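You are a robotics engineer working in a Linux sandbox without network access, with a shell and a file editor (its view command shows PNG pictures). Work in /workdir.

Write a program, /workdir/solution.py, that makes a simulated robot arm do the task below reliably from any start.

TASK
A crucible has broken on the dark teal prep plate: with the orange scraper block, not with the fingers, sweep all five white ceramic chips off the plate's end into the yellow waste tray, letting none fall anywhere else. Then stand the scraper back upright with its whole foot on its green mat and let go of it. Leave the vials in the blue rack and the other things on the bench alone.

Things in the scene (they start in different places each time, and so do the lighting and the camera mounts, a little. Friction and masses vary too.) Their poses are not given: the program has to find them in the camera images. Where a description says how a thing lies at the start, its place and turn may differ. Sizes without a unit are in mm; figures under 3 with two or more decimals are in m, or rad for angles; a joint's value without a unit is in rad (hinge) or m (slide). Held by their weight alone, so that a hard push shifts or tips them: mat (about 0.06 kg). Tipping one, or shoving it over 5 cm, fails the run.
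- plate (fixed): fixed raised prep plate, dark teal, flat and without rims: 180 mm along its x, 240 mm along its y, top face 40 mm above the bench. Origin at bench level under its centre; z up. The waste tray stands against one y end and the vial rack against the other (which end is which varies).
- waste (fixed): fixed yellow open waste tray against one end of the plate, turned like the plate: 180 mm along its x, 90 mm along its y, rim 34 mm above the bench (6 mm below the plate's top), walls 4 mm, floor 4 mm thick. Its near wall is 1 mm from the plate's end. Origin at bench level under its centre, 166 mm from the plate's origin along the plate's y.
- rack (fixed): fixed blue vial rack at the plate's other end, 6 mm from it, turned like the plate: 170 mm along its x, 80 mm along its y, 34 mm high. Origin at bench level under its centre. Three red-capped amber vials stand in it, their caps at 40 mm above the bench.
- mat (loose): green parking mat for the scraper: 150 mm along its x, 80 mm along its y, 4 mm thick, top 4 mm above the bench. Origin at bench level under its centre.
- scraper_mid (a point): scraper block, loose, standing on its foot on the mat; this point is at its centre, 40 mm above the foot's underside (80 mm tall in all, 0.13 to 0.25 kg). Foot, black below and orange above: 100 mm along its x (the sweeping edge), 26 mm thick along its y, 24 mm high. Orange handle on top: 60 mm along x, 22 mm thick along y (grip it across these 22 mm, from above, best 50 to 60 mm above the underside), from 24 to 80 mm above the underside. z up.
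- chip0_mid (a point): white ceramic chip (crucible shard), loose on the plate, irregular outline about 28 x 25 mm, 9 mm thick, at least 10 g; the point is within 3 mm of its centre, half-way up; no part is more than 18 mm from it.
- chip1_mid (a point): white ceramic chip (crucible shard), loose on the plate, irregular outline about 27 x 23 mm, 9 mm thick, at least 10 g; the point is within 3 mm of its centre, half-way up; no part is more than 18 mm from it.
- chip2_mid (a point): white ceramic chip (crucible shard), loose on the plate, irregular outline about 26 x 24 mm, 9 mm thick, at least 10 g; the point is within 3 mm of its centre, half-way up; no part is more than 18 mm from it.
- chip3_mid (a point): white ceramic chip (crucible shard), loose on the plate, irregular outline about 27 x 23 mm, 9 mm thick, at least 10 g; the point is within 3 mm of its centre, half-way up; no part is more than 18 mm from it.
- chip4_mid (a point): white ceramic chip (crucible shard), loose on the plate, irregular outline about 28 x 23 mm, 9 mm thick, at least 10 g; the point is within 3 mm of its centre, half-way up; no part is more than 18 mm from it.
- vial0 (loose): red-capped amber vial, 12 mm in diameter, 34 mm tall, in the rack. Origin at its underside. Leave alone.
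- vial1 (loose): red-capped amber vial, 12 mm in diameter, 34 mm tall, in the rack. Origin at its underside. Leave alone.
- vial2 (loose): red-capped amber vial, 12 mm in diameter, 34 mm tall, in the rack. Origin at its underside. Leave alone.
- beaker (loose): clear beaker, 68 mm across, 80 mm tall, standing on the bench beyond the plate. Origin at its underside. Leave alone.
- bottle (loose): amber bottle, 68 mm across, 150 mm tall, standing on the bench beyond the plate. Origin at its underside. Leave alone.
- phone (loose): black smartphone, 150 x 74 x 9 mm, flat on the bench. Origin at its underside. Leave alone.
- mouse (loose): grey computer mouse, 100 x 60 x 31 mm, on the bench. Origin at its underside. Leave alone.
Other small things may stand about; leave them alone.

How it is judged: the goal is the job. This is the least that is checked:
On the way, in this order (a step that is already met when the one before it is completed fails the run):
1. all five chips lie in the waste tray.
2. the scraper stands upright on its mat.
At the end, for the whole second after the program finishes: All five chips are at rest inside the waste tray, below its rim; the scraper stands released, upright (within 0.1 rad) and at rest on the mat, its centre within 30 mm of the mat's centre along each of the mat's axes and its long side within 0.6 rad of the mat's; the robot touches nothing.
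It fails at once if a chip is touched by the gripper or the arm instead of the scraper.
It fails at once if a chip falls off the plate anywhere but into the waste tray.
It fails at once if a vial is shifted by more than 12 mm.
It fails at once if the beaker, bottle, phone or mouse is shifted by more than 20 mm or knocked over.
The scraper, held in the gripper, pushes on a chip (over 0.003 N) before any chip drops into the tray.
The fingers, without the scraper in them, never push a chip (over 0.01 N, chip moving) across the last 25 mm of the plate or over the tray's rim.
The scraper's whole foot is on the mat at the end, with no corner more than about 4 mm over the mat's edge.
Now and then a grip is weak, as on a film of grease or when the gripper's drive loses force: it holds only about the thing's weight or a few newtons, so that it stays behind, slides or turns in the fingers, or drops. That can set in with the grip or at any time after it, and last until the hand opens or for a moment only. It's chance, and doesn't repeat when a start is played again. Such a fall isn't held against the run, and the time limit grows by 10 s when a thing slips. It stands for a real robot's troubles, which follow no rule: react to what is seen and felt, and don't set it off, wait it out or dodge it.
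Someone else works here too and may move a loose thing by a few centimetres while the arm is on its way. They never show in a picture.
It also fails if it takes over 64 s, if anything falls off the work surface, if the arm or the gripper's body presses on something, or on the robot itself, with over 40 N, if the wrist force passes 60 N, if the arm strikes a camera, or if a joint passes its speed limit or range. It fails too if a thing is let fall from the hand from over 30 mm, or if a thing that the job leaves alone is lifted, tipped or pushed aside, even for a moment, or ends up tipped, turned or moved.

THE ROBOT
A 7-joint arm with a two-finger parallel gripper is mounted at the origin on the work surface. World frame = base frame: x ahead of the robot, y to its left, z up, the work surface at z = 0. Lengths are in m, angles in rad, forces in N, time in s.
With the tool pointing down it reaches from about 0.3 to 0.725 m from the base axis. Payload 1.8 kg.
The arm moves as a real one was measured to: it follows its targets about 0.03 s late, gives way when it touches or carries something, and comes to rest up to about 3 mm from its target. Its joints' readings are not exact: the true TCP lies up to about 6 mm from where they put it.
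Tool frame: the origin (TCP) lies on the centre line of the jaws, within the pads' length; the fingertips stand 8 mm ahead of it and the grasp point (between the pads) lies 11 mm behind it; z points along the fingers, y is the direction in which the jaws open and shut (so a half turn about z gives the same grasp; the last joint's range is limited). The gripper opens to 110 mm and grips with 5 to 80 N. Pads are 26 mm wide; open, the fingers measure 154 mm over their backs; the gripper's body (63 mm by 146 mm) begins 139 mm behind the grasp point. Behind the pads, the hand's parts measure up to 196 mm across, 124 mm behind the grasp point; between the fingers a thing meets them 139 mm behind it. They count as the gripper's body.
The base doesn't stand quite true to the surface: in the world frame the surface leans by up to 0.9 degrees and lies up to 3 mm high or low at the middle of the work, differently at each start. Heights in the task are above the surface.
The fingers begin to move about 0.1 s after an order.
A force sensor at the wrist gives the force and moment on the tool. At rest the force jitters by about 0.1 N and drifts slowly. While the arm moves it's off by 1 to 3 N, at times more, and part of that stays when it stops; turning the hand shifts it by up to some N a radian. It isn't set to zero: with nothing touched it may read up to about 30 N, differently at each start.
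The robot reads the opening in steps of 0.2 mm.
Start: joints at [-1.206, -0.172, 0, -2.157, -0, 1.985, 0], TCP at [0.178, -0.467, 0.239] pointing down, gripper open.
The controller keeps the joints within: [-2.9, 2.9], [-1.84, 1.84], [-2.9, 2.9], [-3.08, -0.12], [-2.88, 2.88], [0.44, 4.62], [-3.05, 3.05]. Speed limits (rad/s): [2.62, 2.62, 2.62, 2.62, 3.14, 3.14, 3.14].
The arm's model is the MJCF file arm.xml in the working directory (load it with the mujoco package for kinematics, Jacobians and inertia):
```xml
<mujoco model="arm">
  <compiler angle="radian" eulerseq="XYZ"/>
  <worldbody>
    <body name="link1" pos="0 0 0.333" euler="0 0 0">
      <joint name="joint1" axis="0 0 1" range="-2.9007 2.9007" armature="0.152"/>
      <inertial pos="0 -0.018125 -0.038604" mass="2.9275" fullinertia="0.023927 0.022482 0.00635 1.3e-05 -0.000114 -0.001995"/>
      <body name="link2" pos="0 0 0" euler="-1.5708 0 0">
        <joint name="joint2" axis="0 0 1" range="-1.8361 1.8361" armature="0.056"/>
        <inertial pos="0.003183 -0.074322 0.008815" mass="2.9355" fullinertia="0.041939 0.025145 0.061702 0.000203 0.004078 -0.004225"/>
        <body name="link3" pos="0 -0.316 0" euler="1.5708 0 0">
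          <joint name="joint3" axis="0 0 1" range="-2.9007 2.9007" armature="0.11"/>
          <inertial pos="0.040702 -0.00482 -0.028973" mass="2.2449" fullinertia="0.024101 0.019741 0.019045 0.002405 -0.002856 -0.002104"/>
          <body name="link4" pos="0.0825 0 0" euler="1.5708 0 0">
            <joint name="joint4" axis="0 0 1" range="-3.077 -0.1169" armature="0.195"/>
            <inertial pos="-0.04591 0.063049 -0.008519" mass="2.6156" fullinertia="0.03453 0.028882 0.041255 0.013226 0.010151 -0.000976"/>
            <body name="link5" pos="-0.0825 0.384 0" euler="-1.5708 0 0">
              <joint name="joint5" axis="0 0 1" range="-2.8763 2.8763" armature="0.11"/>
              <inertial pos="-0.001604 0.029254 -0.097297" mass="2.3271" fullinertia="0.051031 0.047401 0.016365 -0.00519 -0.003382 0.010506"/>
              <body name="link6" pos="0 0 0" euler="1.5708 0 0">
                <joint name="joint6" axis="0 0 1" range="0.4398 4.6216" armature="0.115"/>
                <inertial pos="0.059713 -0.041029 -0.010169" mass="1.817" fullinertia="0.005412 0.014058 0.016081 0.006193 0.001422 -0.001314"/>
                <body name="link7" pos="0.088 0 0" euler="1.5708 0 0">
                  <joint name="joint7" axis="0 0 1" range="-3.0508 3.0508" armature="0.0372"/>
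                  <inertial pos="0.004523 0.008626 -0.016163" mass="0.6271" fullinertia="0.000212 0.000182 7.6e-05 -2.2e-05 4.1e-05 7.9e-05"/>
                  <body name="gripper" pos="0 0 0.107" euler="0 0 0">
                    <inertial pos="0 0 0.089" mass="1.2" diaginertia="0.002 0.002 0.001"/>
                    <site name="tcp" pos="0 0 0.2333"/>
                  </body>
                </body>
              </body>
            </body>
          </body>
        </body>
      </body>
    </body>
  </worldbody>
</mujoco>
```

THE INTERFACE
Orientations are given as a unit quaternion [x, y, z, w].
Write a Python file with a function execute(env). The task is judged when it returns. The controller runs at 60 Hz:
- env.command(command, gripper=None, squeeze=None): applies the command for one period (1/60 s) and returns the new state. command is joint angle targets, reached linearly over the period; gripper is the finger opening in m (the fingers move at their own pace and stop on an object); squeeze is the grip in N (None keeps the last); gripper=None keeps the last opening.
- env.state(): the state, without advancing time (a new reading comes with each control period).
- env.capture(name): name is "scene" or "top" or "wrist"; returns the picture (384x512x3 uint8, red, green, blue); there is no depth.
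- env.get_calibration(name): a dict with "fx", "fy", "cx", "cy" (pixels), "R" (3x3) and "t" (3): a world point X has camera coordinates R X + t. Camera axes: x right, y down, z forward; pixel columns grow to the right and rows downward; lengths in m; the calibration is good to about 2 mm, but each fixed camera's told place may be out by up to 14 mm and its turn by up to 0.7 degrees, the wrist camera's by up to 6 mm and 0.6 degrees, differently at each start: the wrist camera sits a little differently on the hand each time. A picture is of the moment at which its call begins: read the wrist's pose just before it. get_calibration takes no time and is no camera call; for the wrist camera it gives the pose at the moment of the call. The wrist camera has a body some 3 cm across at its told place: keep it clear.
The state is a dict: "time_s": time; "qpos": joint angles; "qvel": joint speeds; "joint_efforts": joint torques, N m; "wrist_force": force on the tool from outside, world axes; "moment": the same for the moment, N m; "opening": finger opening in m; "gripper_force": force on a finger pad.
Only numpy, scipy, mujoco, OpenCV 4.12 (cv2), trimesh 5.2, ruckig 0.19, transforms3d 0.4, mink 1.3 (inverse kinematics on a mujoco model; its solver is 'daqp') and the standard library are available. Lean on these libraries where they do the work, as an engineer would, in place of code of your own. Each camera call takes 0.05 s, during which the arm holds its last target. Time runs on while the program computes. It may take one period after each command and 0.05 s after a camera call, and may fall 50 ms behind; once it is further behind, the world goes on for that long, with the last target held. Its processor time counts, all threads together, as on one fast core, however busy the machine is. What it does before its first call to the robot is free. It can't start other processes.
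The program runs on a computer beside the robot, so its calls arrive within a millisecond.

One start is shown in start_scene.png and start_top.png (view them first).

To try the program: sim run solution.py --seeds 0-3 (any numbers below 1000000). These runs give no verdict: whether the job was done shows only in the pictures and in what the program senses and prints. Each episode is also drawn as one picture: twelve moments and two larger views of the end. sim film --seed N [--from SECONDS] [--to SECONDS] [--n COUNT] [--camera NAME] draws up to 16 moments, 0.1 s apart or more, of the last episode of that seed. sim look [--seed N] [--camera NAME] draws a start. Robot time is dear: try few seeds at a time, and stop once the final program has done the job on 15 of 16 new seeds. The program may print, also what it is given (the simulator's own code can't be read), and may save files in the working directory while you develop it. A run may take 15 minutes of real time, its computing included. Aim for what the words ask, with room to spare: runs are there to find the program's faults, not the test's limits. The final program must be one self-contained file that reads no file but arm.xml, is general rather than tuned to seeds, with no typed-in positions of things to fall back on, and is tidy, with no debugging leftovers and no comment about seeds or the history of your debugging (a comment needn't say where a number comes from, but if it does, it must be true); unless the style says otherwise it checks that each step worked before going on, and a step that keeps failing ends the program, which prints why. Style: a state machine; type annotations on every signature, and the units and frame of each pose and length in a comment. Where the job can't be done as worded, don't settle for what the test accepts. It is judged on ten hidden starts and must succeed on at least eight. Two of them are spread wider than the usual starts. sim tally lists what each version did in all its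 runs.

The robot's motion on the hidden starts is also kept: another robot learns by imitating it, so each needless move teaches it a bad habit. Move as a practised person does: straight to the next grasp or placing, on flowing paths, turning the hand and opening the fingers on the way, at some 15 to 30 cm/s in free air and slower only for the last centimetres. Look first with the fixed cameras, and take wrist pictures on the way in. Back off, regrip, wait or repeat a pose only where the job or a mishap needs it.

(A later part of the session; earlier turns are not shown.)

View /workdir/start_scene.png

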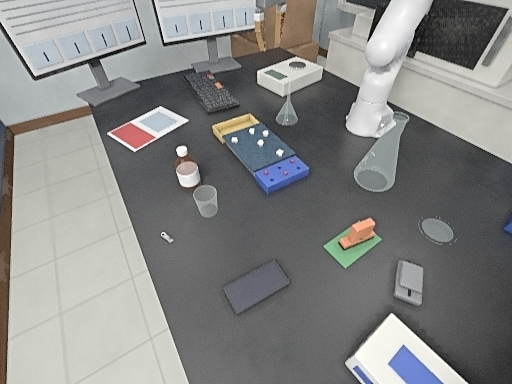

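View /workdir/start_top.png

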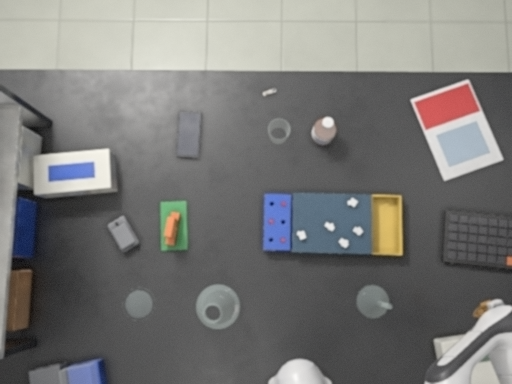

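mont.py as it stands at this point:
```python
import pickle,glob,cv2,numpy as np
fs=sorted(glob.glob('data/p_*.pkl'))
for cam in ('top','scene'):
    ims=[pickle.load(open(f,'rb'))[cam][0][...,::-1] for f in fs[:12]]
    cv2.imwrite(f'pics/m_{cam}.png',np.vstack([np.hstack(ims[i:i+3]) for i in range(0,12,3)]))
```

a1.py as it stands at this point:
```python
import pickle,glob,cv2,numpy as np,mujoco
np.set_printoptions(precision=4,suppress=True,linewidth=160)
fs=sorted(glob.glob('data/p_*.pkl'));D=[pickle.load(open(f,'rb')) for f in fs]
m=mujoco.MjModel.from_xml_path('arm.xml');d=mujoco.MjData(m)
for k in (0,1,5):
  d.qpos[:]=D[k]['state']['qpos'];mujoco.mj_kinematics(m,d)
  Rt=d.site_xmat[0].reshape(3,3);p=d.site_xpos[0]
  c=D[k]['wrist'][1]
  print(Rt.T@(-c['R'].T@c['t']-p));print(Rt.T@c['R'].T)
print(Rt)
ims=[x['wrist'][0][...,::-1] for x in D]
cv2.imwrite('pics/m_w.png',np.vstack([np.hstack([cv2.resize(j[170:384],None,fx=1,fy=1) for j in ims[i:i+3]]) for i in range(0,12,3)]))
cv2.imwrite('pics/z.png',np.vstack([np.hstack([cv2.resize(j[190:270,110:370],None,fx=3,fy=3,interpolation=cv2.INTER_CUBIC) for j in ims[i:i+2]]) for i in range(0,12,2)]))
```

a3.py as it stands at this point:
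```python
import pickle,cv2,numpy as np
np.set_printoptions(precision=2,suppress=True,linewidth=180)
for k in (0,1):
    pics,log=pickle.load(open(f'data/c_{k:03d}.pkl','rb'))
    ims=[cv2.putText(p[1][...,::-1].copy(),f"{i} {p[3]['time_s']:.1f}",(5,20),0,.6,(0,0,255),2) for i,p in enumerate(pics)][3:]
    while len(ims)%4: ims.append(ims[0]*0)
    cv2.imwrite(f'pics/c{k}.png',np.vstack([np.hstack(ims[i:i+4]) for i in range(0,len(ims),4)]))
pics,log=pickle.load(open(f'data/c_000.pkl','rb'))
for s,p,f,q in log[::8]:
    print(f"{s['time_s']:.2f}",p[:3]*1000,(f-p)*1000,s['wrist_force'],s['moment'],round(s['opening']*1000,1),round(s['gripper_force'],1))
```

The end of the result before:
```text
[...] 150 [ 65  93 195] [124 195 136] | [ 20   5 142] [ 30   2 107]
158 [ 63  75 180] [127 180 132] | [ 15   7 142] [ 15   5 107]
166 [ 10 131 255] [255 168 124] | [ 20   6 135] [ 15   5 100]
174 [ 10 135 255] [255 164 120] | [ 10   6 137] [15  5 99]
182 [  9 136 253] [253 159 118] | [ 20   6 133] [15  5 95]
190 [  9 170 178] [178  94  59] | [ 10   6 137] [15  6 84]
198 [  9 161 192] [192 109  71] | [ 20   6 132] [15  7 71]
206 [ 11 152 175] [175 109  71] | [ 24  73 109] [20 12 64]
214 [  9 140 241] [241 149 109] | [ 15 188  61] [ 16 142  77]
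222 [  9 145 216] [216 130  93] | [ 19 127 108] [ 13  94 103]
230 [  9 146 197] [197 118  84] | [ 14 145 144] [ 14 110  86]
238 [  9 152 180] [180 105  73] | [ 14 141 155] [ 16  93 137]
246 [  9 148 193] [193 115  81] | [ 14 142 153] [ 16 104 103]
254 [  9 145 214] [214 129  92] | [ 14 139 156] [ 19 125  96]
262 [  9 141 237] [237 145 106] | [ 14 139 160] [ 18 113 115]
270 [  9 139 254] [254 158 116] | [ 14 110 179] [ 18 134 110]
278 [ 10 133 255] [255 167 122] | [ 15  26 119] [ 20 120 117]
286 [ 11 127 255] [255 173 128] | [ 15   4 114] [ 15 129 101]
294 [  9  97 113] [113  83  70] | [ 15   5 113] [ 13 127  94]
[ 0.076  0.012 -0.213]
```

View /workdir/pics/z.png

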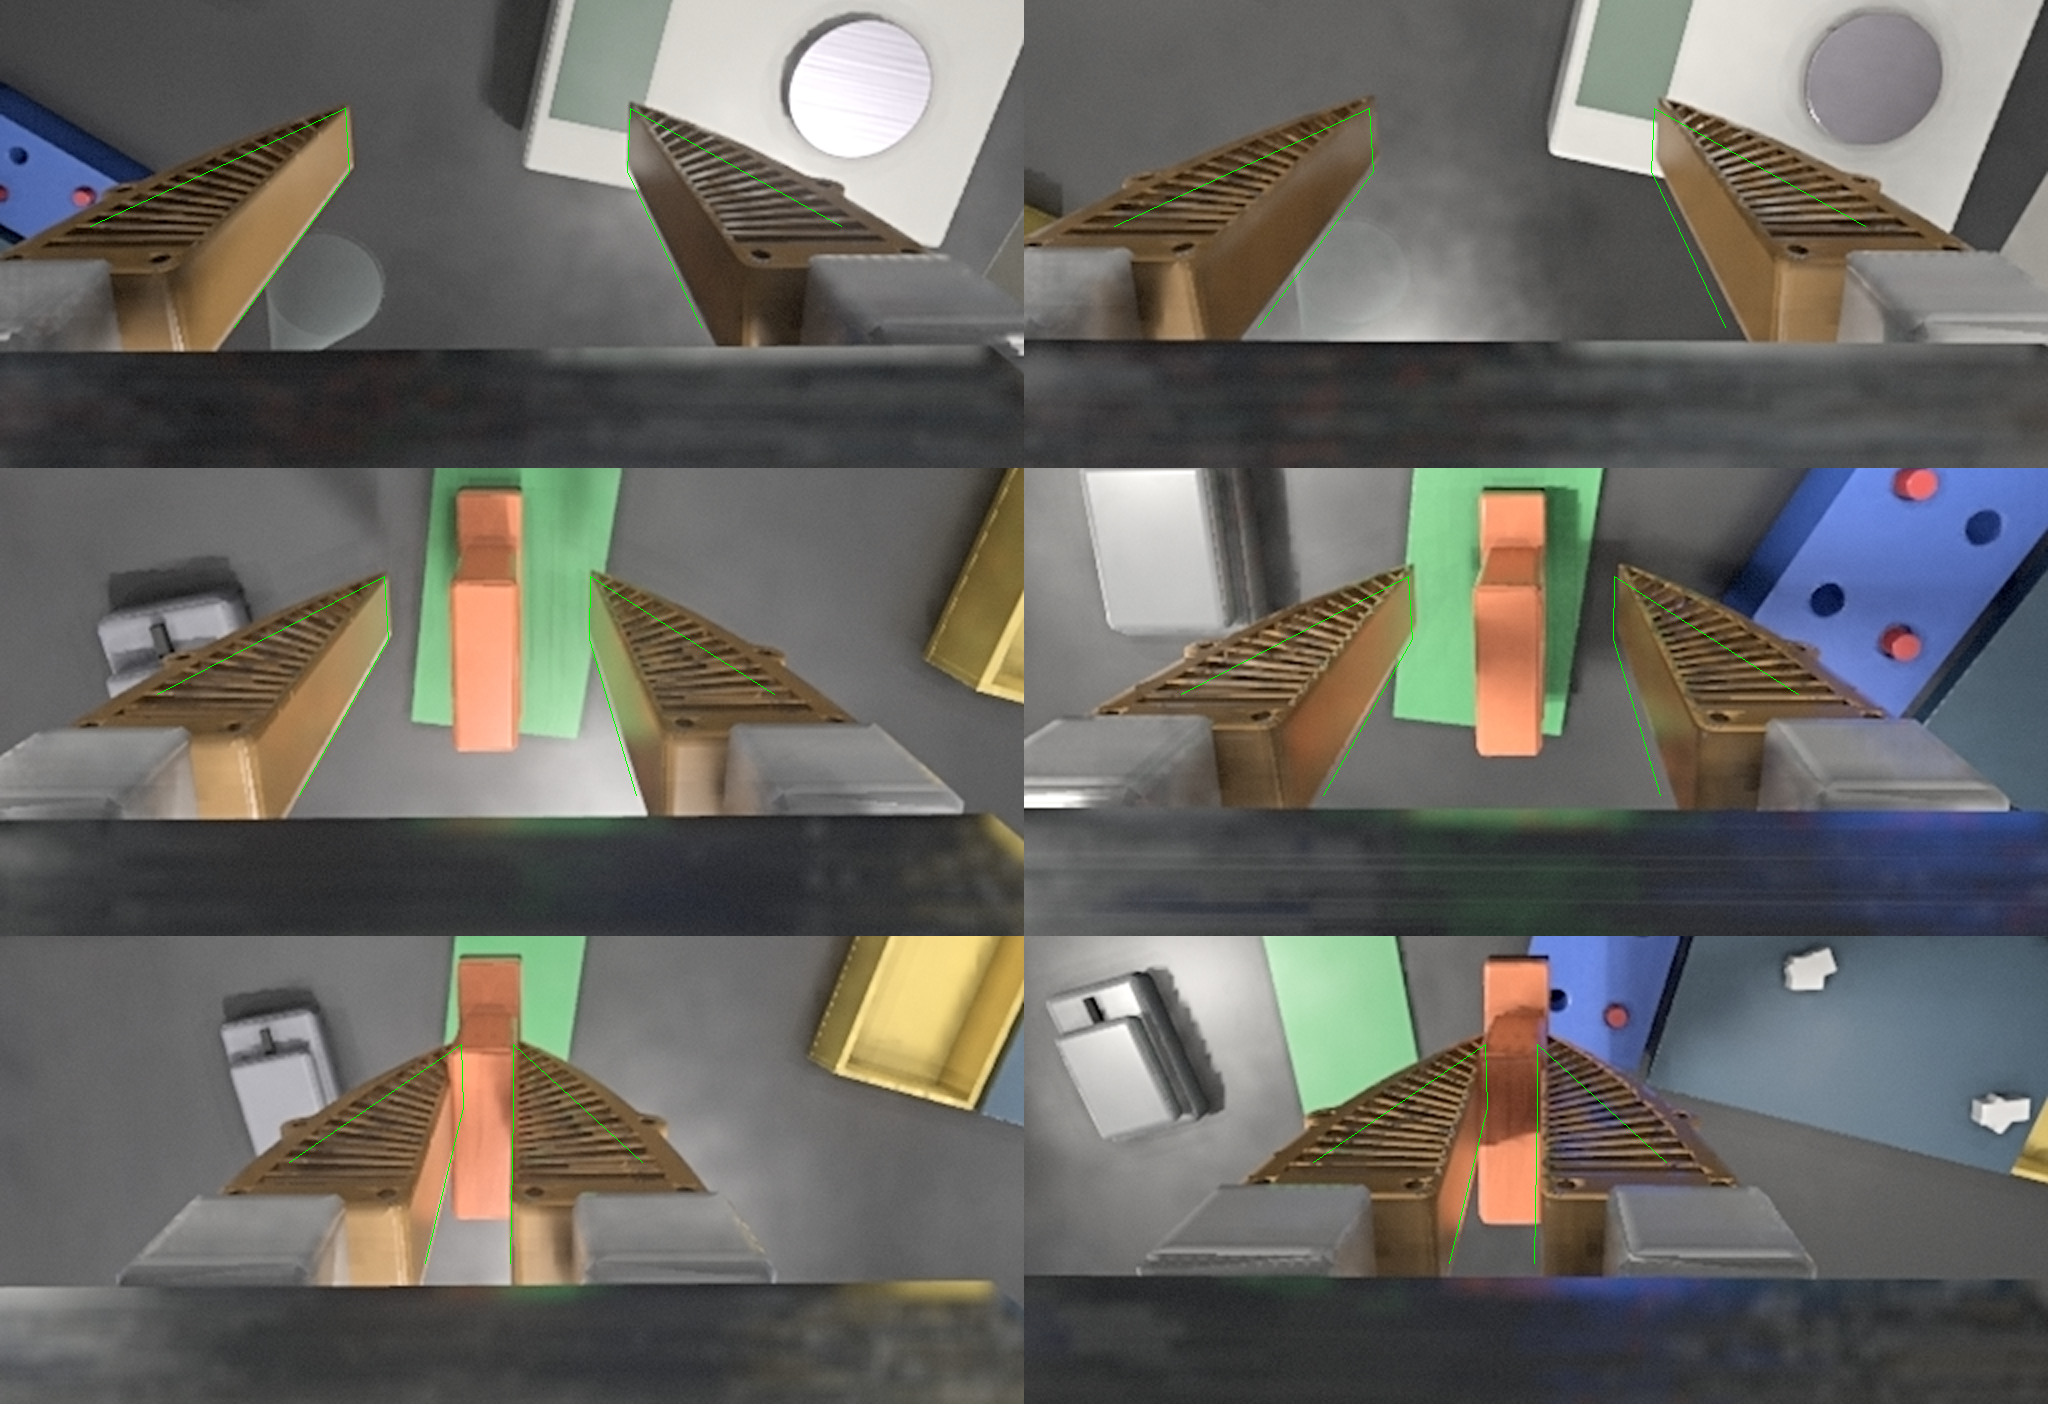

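```bash
cd /workdir; mkdir -p src; cat > src/1_head.py <<'E'
"""Sweep five ceramic chips into the waste tray with the scraper, then park the scraper on its mat.

Units: metres, radians, newtons, seconds; picture coordinates in pixels (column, row).
Frames:
  world    the robot's base: x ahead, y left, z up.
  tool     origin at the TCP, z along the fingers, y along the jaws' travel; the wrist camera is on +x.
  plate    origin at bench level under the plate's centre, y towards the tray, z up.
  scraper  origin at the centre of the foot's underside, x along the sweeping edge, z up the handle.
  mat      origin at bench level under the mat's centre, x along its long side, z up.
"""
from __future__ import annotations

import itertools
from collections import deque
from dataclasses import dataclass
from enum import Enum, auto
from typing import Any, Callable, Optional, Sequence

import cv2
import mink
import mujoco
import numpy as np
from scipy.interpolate import CubicSpline
from scipy.optimize import least_squares
from scipy.spatial.transform import Rotation

Array = np.ndarray


class Failure(Exception):
    """A step that cannot be completed; the message says why."""


# ------------------------------------------------------------------ geometry

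@dataclass(frozen=True)
class Pose:
    """A frame within a parent frame: origin p (m) and axes R (columns)."""
    p: Array
    R: Array

    def __matmul__(self, other: Pose) -> Pose:
        return Pose(self.p + self.R @ other.p, self.R @ other.R)

    def inv(self) -> Pose:
        return Pose(-self.R.T @ self.p, self.R.T)

    def apply(self, points: Any) -> Array:
        """Points (m) from this frame into the parent frame."""
        return np.asarray(points) @ self.R.T + self.p

    def raised(self, dz: float) -> Pose:
        """Shifted by dz (m) along the parent's z."""
        return Pose(self.p + [0.0, 0.0, dz], self.R)

    def at_height(self, z: float) -> Pose:
        """With the origin at height z (m) in the parent frame."""
        return self.raised(z - self.p[2])

    @property
    def yaw(self) -> float:
        """Heading of the x axis about the parent's z (rad)."""
        return float(np.arctan2(self.R[1, 0], self.R[0, 0]))


def turn(rotvec: Any) -> Array:
    """Rotation matrix of a rotation vector (rad)."""
    return cv2.Rodrigues(np.asarray(rotvec, float))[0]


def level(x: float, y: float, z: float, yaw: float = 0.0) -> Pose:
    """An upright frame at x, y, z (m), turned by yaw (rad) about the parent's z."""
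    return Pose(np.array([x, y, z], float), turn([0.0, 0.0, yaw]))


def angle_between(a: Pose, b: Pose) -> float:
    """Angle (rad) of the rotation from one frame to the other."""
    return float(np.arccos(np.clip((np.trace(a.R.T @ b.R) - 1) / 2, -1, 1)))


def facing(pose: Pose, direction: Array) -> Pose:
    """The frame or its half turn about its own z, whichever has x nearer a direction (parent frame)."""
    return pose if pose.R[:, 0] @ direction >= 0 else pose @ level(0, 0, 0, np.pi)


def box(size_x: float, size_y: float, z0: float, z1: float, y: float = 0.0) -> Array:
    """Corners (m) of a box centred on (0, y) that reaches from height z0 to z1."""
    return np.array(list(itertools.product((-size_x / 2, size_x / 2), (y - size_y / 2, y + size_y / 2), (z0, z1))))


# Plate frame, m.
PLATE_HALF_X, PLATE_HALF_Y, PLATE_TOP = 0.090, 0.120, 0.040
RIM_TOP, END_SPACING = 0.034, 0.166
PLATE = box(0.180, 0.240, 0.0, PLATE_TOP)
TRAY = box(0.180, 0.090, 0.0, RIM_TOP, END_SPACING)
RACK = box(0.170, 0.080, 0.0, RIM_TOP, -END_SPACING)
CHIP_COUNT, CHIP_THICKNESS, CHIP_RADIUS = 5, 0.009, 0.018
CHIP_AREA = 5.0e-4  # m^2, typical
# Mat frame, m.
MAT_TOP = 0.004
MAT = box(0.150, 0.080, 0.0, MAT_TOP)
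# Scraper frame, m.
FOOT_HALF_X, FOOT_HALF_Y, FOOT_TOP = 0.050, 0.013, 0.024
HANDLE_HALF_X, HANDLE_THICKNESS, HANDLE_TOP = 0.030, 0.022, 0.080
FOOT = box(2 * FOOT_HALF_X, 2 * FOOT_HALF_Y, 0.0, FOOT_TOP)
HANDLE = box(2 * HANDLE_HALF_X, HANDLE_THICKNESS, FOOT_TOP, HANDLE_TOP)
ORANGE_PARTS = (box(2 * FOOT_HALF_X, 2 * FOOT_HALF_Y, 0.008, FOOT_TOP), HANDLE)
SCRAPER_MID = np.array([0.0, 0.0, 0.040])
# Tool frame, m.
TIP_Z, PAD_HALF_WIDTH = 0.008, 0.013
FINGER_TAPER = 0.40  # growth of a finger's thickness per length behind its tip

E
cat > src/2_vision.py <<'E'

# -------------------------------------------------------------------- vision

# OpenCV HSV bounds.
ORANGE = ((4, 75, 70), (16, 255, 255))
YELLOW = ((18, 70, 45), (38, 255, 255))
GREEN = ((48, 50, 45), (85, 255, 255))
BLUE = ((107, 85, 45), (128, 255, 255))


class View:
    """One picture with its camera's pose (world frame) and, for the wrist camera, the hand's outline."""

    def __init__(self, image: Array, calibration: dict, camera: Pose, tool: Optional[Pose] = None,
                 opening: float = 0.0) -> None:
        self.image, self.camera, self.tool, self.opening = image, camera, tool, opening
        self.focal = np.array([calibration["fx"], calibration["fy"]])
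        self.centre = np.array([calibration["cx"], calibration["cy"]])
        self.hsv = cv2.cvtColor(image, cv2.COLOR_RGB2HSV)
        self.free = np.zeros(image.shape[:2], np.uint8)  # 255 where the scene is not hidden
        self.free[2:-2, 2:-2] = 255
        if tool is not None:
            self.hide_hand(tool)

    def project(self, points: Array) -> Array:
        """Pixels of world points (m)."""
        local = (points - self.camera.p) @ self.camera.R
        return local[..., :2] / np.maximum(local[..., 2:], 1e-3) * self.focal + self.centre

    def on_plane(self, pixels: Array, z: float) -> Array:
        """World points (m) where the pixels' rays meet the level plane at height z (m)."""
        rays = np.c_[(pixels - self.centre) / self.focal, np.ones(len(pixels))] @ self.camera.R.T
        return self.camera.p + rays * (z - self.camera.p[2]) / np.minimum(rays[:, 2:], -1e-3)

    def hide(self, corners: Array, margin: int = 3) -> None:
        """Mark the convex hull of world points (m), grown by margin (pixels), as hiding the scene."""
        hull = cv2.convexHull(np.round(self.project(corners)).astype(np.int32))
        cv2.fillConvexPoly(self.free, hull, 0)
        cv2.polylines(self.free, [hull], True, 0, 2 * margin + 1)

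    def hide_hand(self, tool: Pose) -> None:
        # A finger's section (tool frame, m): height along z and thickness there, with room for its flexing.
        section = ((TIP_Z, 0.002), (-0.035, 0.024), (-0.080, 0.042), (-0.105, 0.075))
        for side in (-1, 1):
            self.hide(tool.apply([(x, side * (self.opening / 2 + y), z) for z, thickness in section
                                  for x in (-PAD_HALF_WIDTH, PAD_HALF_WIDTH) for y in (0.0, thickness)]))
        self.free[325:] = 0  # the gripper's body fills the picture's last rows

    def sees(self, points: Array) -> Array:
        """For each world point (m), whether it is in the picture and not hidden."""
        pixels = np.clip(np.round(self.project(points)), 0, np.array(self.free.shape[::-1]) - 1).astype(int)
        return self.free[pixels[:, 1], pixels[:, 0]] > 0

    def blobs(self, colour: tuple, min_area: float = 40.0) -> list[Array]:
        """Outlines (pixels) of a colour's patches of over min_area pixels, largest first."""
        mask = cv2.inRange(self.hsv, *colour) & self.free
        mask = cv2.morphologyEx(mask, cv2.MORPH_OPEN, np.ones((3, 3), np.uint8))
        outlines = cv2.findContours(mask, cv2.RETR_EXTERNAL, cv2.CHAIN_APPROX_NONE)[0]
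        return [c[:, 0] for c in sorted(outlines, key=cv2.contourArea, reverse=True) if cv2.contourArea(c) > min_area]

    def true_edge(self, outline: Array, count: int = 120) -> Array:
        """Up to about count of an outline's pixels, without those made by something hiding it."""
        inner = cv2.erode(self.free, np.ones((5, 5), np.uint8))
        outline = outline[inner[outline[:, 1], outline[:, 0]] > 0]
        return outline[::max(1, len(outline) // count)].astype(float)

    def outside(self, pixels: Array, pose: Pose, parts: Sequence[Array]) -> Array:
        """Signed distance (pixels) of each pixel from the silhouette of convex parts at a world pose."""
        distance = np.full(len(pixels), np.inf)
        for part in parts:
            corners = self.project(pose.apply(part))
            hull = corners[cv2.convexHull(corners.astype(np.float32), returnPoints=False)[:, 0]]
            sides = np.concatenate((hull[1:], hull[:1])) - hull
            normals = sides[:, ::-1] * [1, -1] / (np.hypot(*sides.T)[:, None] + 1e-9)
            distance = np.minimum(distance, (pixels @ normals.T - (hull * normals).sum(1)).max(1))
        return distance


@dataclass
class Sighting:
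    """Pixels on the outline of a thing's convex parts (m, the thing's frame) in one view."""
    view: View
    pixels: Array
    parts: Sequence[Array]


def fit_pose(guess: Pose, sightings: Sequence[Sighting], spread: Sequence[float]) -> tuple[Pose, float]:
    """World pose whose silhouettes best match the sightings, and the share of pixels that it explains.

    spread: how far the guess may be out along world x, y, z (m) and about them (rad); 0 fixes that value.
    """
    spread = np.asarray(spread, float)
    active = spread > 0
    unit = np.array([0.001] * 3 + [0.01] * 3)[active]

    def moved(x: Array) -> Pose:
        change = np.zeros(6)
        change[active] = x * unit
        return Pose(guess.p + change[:3], turn(change[3:]) @ guess.R)

    def misfit(x: Array) -> Array:
        pose = moved(x)
        return np.concatenate([s.view.outside(s.pixels, pose, s.parts) + 0.5 for s in sightings])

    def residuals(x: Array) -> Array:
        error = misfit(x)
        return np.r_[np.sign(error) * np.sqrt(2 * np.log1p(error ** 2 / 2)), 2 * x * unit / spread[active]]

    x = np.zeros(active.sum())
    x = least_squares(misfit, x, loss="soft_l1", max_nfev=4).x if spread[0] > 0.01 else x
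    x = least_squares(residuals, x, method="lm", xtol=1e-2, ftol=1e-3, max_nfev=60).x
    return moved(x), float(np.mean(np.abs(misfit(x)) < 2.0))


def footprints(view: View, colour: tuple, z: float) -> list[tuple[Pose, Array, Array]]:
    """A colour's patches within the arm's reach, laid on the plane at height z (m).

    Each as: world pose with x along its length, (length, width) in m, outline in pixels.
    """
    found = []
    for outline in view.blobs(colour):
        flat = view.on_plane(outline, z)[:, :2]
        (x, y), size, degrees = cv2.minAreaRect(flat.astype(np.float32))
        if 0.22 < np.hypot(x, y) < 0.85:
            yaw = np.radians(degrees) + (np.pi / 2 if size[0] < size[1] else 0.0)
            found.append((level(x, y, z, yaw), np.sort(size)[::-1], outline))
    return found


def find_plate(view: View) -> Optional[Pose]:
    """Plate pose (world) from the yellow and the blue patch that are sized and spaced like tray and rack."""
    def mismatch(pair: tuple) -> float:
        (tray, tray_size, _), (rack, rack_size, _) = pair
        return (abs(np.linalg.norm(tray.p - rack.p) - 2 * END_SPACING) + np.abs(tray_size - [0.18, 0.09]).sum()
                + np.abs(rack_size - [0.17, 0.08]).sum())

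    pair = min(itertools.product(footprints(view, YELLOW, RIM_TOP), footprints(view, BLUE, RIM_TOP)),
               key=mismatch, default=None)
    if pair is None or mismatch(pair) > 0.15:
        return None
    tray, rack = pair[0][0].p, pair[1][0].p
    guess = level(*(tray + rack)[:2] / 2, 0.0, np.arctan2(*(tray - rack)[1::-1]) - np.pi / 2)
    return refine_plate(view, guess, 0.0)


def refine_plate(view: View, guess: Pose, height_spread: float) -> Optional[Pose]:
    """Plate pose (world) fitted to the outlines of tray and rack; its height may move by height_spread (m)."""
    sightings = []
    for colour, part in ((YELLOW, TRAY), (BLUE, RACK)):
        near = [view.true_edge(b) for b in view.blobs(colour, 150) if np.median(view.outside(b, guess, [part])) < 20]
        if near:
            sightings.append(Sighting(view, np.vstack(near), [part]))
    if sum(len(s.pixels) for s in sightings) < 60:
        return None
    for spread in (0.04, 0.01):
        guess, share = fit_pose(guess, sightings, (spread, spread, height_spread, 0, 0, 0.1))
        # The plate hides part of the tray and the rack: its edge is not theirs.
        sightings = [Sighting(view, s.pixels[view.outside(s.pixels, guess, [PLATE]) > 2], s.parts) for s in sightings]
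    return guess if share > 0.6 else None


def find_mat(view: View, last: Optional[Pose]) -> Optional[Pose]:
    """Mat pose (world), at about the height last known."""
    z = last.p[2] if last else 0.0
    patches = [f for f in footprints(view, GREEN, z + MAT_TOP) if f[1][0] < 0.19 and f[1][1] < 0.12
               and (last is None or np.linalg.norm(f[0].p - last.p) < 0.12)]
    if not patches:
        return None
    if last is None:
        patches = [min(patches, key=lambda f: np.abs(f[1] - [0.15, 0.08]).sum())]
    outline = np.vstack([f[2] for f in patches])
    (x, y), size, degrees = cv2.minAreaRect(view.on_plane(outline, z + MAT_TOP)[:, :2].astype(np.float32))
    whole = max(size) > 0.13 and min(size) > 0.065
    if not whole and last is None:
        return None
    guess = level(x, y, z, np.radians(degrees) + (np.pi / 2 if size[0] < size[1] else 0.0)) if whole else last
    # Where the scraper covers the mat, the green outline leaves its own convex hull.
    hull = cv2.convexHull(outline)
    pixels = view.true_edge(outline, 160)
    pixels = pixels[[cv2.pointPolygonTest(hull, tuple(p), True) < 1.5 for p in pixels]] if len(pixels) else pixels
    if len(pixels) < 30:
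        return None
    pose, share = fit_pose(guess, [Sighting(view, pixels, [MAT])], (0.04, 0.04, 0.002 * whole, 0, 0, 0.3))
    return pose if share > 0.7 else None


def find_standing_scraper(view: View, near: Array, floor: float) -> Optional[Pose]:
    """Pose (world) of the scraper standing near a world point (m) on a floor at about that height (m)."""
    patches = [f for f in footprints(view, ORANGE, floor + SCRAPER_MID[2])
               if np.linalg.norm(f[0].p[:2] - near[:2]) < 0.10 and f[1][0] > 0.04]
    if not patches:
        return None
    guess, _, outline = patches[0]
    pixels = view.true_edge(outline)
    if len(pixels) < 30:
        return None
    height_spread = 0.0 if view.tool is None else 0.002
    pose, share = fit_pose(guess.at_height(floor), [Sighting(view, pixels, ORANGE_PARTS)],
                           (0.03, 0.03, height_spread, 0, 0, 0.5))
    return pose if share > 0.75 else None


def find_chips(view: View, plate: Pose) -> list[tuple[Array, bool]]:
    """White patches on the plate: convex outline (x, y in m, plate frame) and whether all of it is in sight."""
    face = np.zeros_like(view.free)
    cv2.fillConvexPoly(face, cv2.convexHull(np.round(view.project(plate.apply(
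        box(2 * PLATE_HALF_X - 0.003, 2 * PLATE_HALF_Y - 0.005, PLATE_TOP, PLATE_TOP)))).astype(np.int32)), 255)
    face &= view.free
    if cv2.countNonZero(face) < 100:
        return []
    # Teal has little red: a chip stands out from the plate around it in that channel, even under glare.
    red = view.image[..., 0]
    chip_pixels = CHIP_RADIUS * view.focal[0] / np.linalg.norm(view.camera.p - plate.p)
    filled = np.where(face > 0, red, np.uint8(np.median(red[face > 0])))
    contrast = cv2.morphologyEx(filled, cv2.MORPH_TOPHAT, np.ones((2 * int(2 * chip_pixels) + 1,) * 2, np.uint8))
    mask = ((contrast > 45) & (view.hsv[..., 1] < 45)).astype(np.uint8) & face
    mask = cv2.morphologyEx(mask, cv2.MORPH_OPEN, np.ones((3, 3), np.uint8))
    chips = []
    for outline in cv2.findContours(mask, cv2.RETR_EXTERNAL, cv2.CHAIN_APPROX_NONE)[0]:
        flat = plate.inv().apply(view.on_plane(outline[:, 0], plate.p[2] + PLATE_TOP + 0.7 * CHIP_THICKNESS))
        hull = cv2.convexHull(flat[:, :2].astype(np.float32))[:, 0].astype(float)
        if 0.15 * CHIP_AREA < area(hull) < 2 * CHIP_COUNT * CHIP_AREA:
            chips.append((hull, len(view.true_edge(outline[:, 0], len(outline))) == len(outline)))
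    return chips


def area(outline: Array) -> float:
    """Area (m^2) within an outline (m)."""
    return float(cv2.contourArea(outline.astype(np.float32)))


def centre_of(outline: Array) -> Array:
    """Middle (m) of an outline's extent."""
    return (outline.min(0) + outline.max(0)) / 2


def camera_mount_error(view: View) -> Array:
    """Shift (m, tool frame) of the wrist camera from its told place, from the open fingers' edges."""
    smooth = cv2.GaussianBlur(view.image.astype(np.float32), (0, 0), 0.8)
    # The fingers differ from what is behind them in brightness or in warmth of colour.
    channels = np.dstack((smooth.mean(2), 1.5 * (smooth[..., 0] - smooth[..., 2])))
    du, dv = cv2.Sobel(channels, cv2.CV_32F, 1, 0), cv2.Sobel(channels, cv2.CV_32F, 0, 1)
    edges = []
    for side in (-1, 1):
        y, back = side * view.opening / 2, 0.045
        corners = view.tool.apply([(PAD_HALF_WIDTH, y + side * (0.001 + FINGER_TAPER * back), TIP_Z - back),
                                   (PAD_HALF_WIDTH, y + side * 0.001, TIP_Z), (PAD_HALF_WIDTH, y, TIP_Z),
                                   (-PAD_HALF_WIDTH, y, TIP_Z), (-PAD_HALF_WIDTH, y, TIP_Z - back)])
        for a, b in (corners[0:2], corners[2:4], corners[3:5]):
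            along = np.diff(view.project(np.array([a, b])), axis=0)[0]
            across = (du * along[1] - dv * along[0]) / np.hypot(*along)
            edges.append((np.linspace(a, b, 12), np.sqrt(np.sqrt((across ** 2).sum(2)))))
    best = np.zeros(3)
    for step, count in ((0.0015, 6), (0.0004, 4)):
        shifts = best + step * np.array(list(itertools.product(range(-count, count + 1), repeat=3)))
        score = np.zeros(len(shifts))
        for points, strength in edges:
            pixels = view.project(points - (shifts @ view.tool.R.T)[:, None]).astype(np.float32)
            score += cv2.remap(strength, pixels, None, cv2.INTER_LINEAR).sum(1)
        best = shifts[score.argmax()]
    return best

E
cat > t1.py <<'E'
import pickle,glob,time,sys
exec(open('src/1_head.py').read().replace('from __future__ import annotations','').replace('other: Pose) -> Pose','other)').replace(' -> Pose:',':')+open('src/2_vision.py').read())
np.set_printoptions(precision=1,suppress=True,linewidth=180)
m=mujoco.MjModel.from_xml_path('arm.xml');d=mujoco.MjData(m)
def mk(n,im,c,s,sh=np.zeros(3)):
    cam=Pose(c['t'],c['R']).inv()
    if n!='wrist': return View(im,c,cam)
    d.qpos[:]=s['qpos'];mujoco.mj_kinematics(m,d);T=Pose(d.site_xpos[0].copy(),d.site_xmat[0].reshape(3,3).copy())
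    return View(im,c,Pose(cam.p+T.R@sh,cam.R),T,s['opening'])
def sp(P): return None if P is None else np.r_[P.p*1000,np.degrees(P.yaw)]
def tm(f,*a):
    t=time.perf_counter();r=f(*a);TT.append(round((time.perf_counter()-t)*1000));return r
if __name__=='__main__':
  cv2.setNumThreads(1);out=[]
  for f in sorted(glob.glob('data/p_*.pkl')):
    D=pickle.load(open(f,'rb'));TT=[]
    v=mk('top',*D['top'],None);P=tm(find_plate,v);M=tm(find_mat,v,None);S=tm(find_standing_scraper,v,M.p,.004);C=tm(find_chips,v,P)
    w=mk('wrist',*D['wrist'],D['state']);sh=tm(camera_mount_error,w)
    print(sp(P),sp(M),sp(S),sh*1000,TT);print('    ',[np.round(centre_of(c)*1000).astype(int).tolist() for c,_ in C])
    w=mk('wrist',*D['wrist'],D['state'],sh);big=cv2.resize(w.image[...,::-1],None,fx=3,fy=3,interpolation=cv2.INTER_CUBIC)
    for g in(-1,1):
        y=g*w.opening/2;Q=w.project(w.tool.apply([[.013,y+g*.019,-.037],[.013,y+g*.001,.008],[.013,y,.008],[-.013,y,.008],[-.013,y,-.037]]))
        cv2.polylines(big,[np.int32(Q*3+1.5)],False,(0,255,0),1)
    out.append(big[570:840,330:1110])
  cv2.imwrite('pics/z.png',np.vstack([np.hstack(out[i:i+2]) for i in range(0,12,2)]))
  for k in (0,1):
    pics=pickle.load(open(f'data/c_{k:03d}.pkl','rb'))[0]
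    v=mk(*pics[0]);P=find_plate(v);M=find_mat(v,None);S=find_standing_scraper(v,M.p,.004);sh=camera_mount_error(mk(*pics[2]))
    for i,p in enumerate(pics):
        if p[0]!='wrist' or i<3:continue
        TT=[];v=mk(*p,sh)
        if i>11:
            for part in(FOOT,HANDLE): v.hide((v.tool@Pose(np.array([0,0,.044]),turn([np.pi,0,0]))).apply(part),5)
        p1=tm(refine_plate,v,P,.005);P=p1 or P;m1=tm(find_mat,v,M);M=m1 or M
        s1=tm(find_standing_scraper,v,S.p,.004) if i<12 else None;C=tm(find_chips,v,P)
        print(i,sp(p1),sp(m1),sp(s1),TT,[(*np.round(centre_of(c)*1000).astype(int).tolist(),round(area(c)*1e6),int(o)) for c,o in C])
E
python t1.py
```

View /workdir/pics/z.png

```text
[580.4 -98.3   0.   15.6] [402.5 418.7   0.8 166.5] None [1.9 3.7 1.9] [24, 10, 11, 3, 79]
     [[-65, -32], [8, 83], [-9, -68], [57, 61], [42, -34]]
[ 601.7 -191.7    0.   -13.7] [447.8 291.4   0.9 164. ] [436.3 296.3   4.  165.1] [ 3.8 -1.1 -0.1] [27, 9, 9, 3, 79]
     [[-63, -68], [-51, 0], [0, -46], [19, 33], [60, -97]]
Traceback (most recent call last):
  File "/workdir/t1.py", line 17, in <module>
    v=mk('top',*D['top'],None);P=tm(find_plate,v);M=tm(find_mat,v,None);S=tm(find_standing_scraper,v,M.p,.004);C=tm(find_chips,v,P)
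                                                                                                                 ~~^^^^^^^^^^^^^^^^
  File "/workdir/t1.py", line 12, in tm
    t=time.perf_counter();r=f(*a);TT.append(round((time.perf_counter()-t)*1000));return r
                            ~^^^^
  File "<string>", line 318, in find_chips
AttributeError: 'NoneType' object has no attribute 'apply'
```

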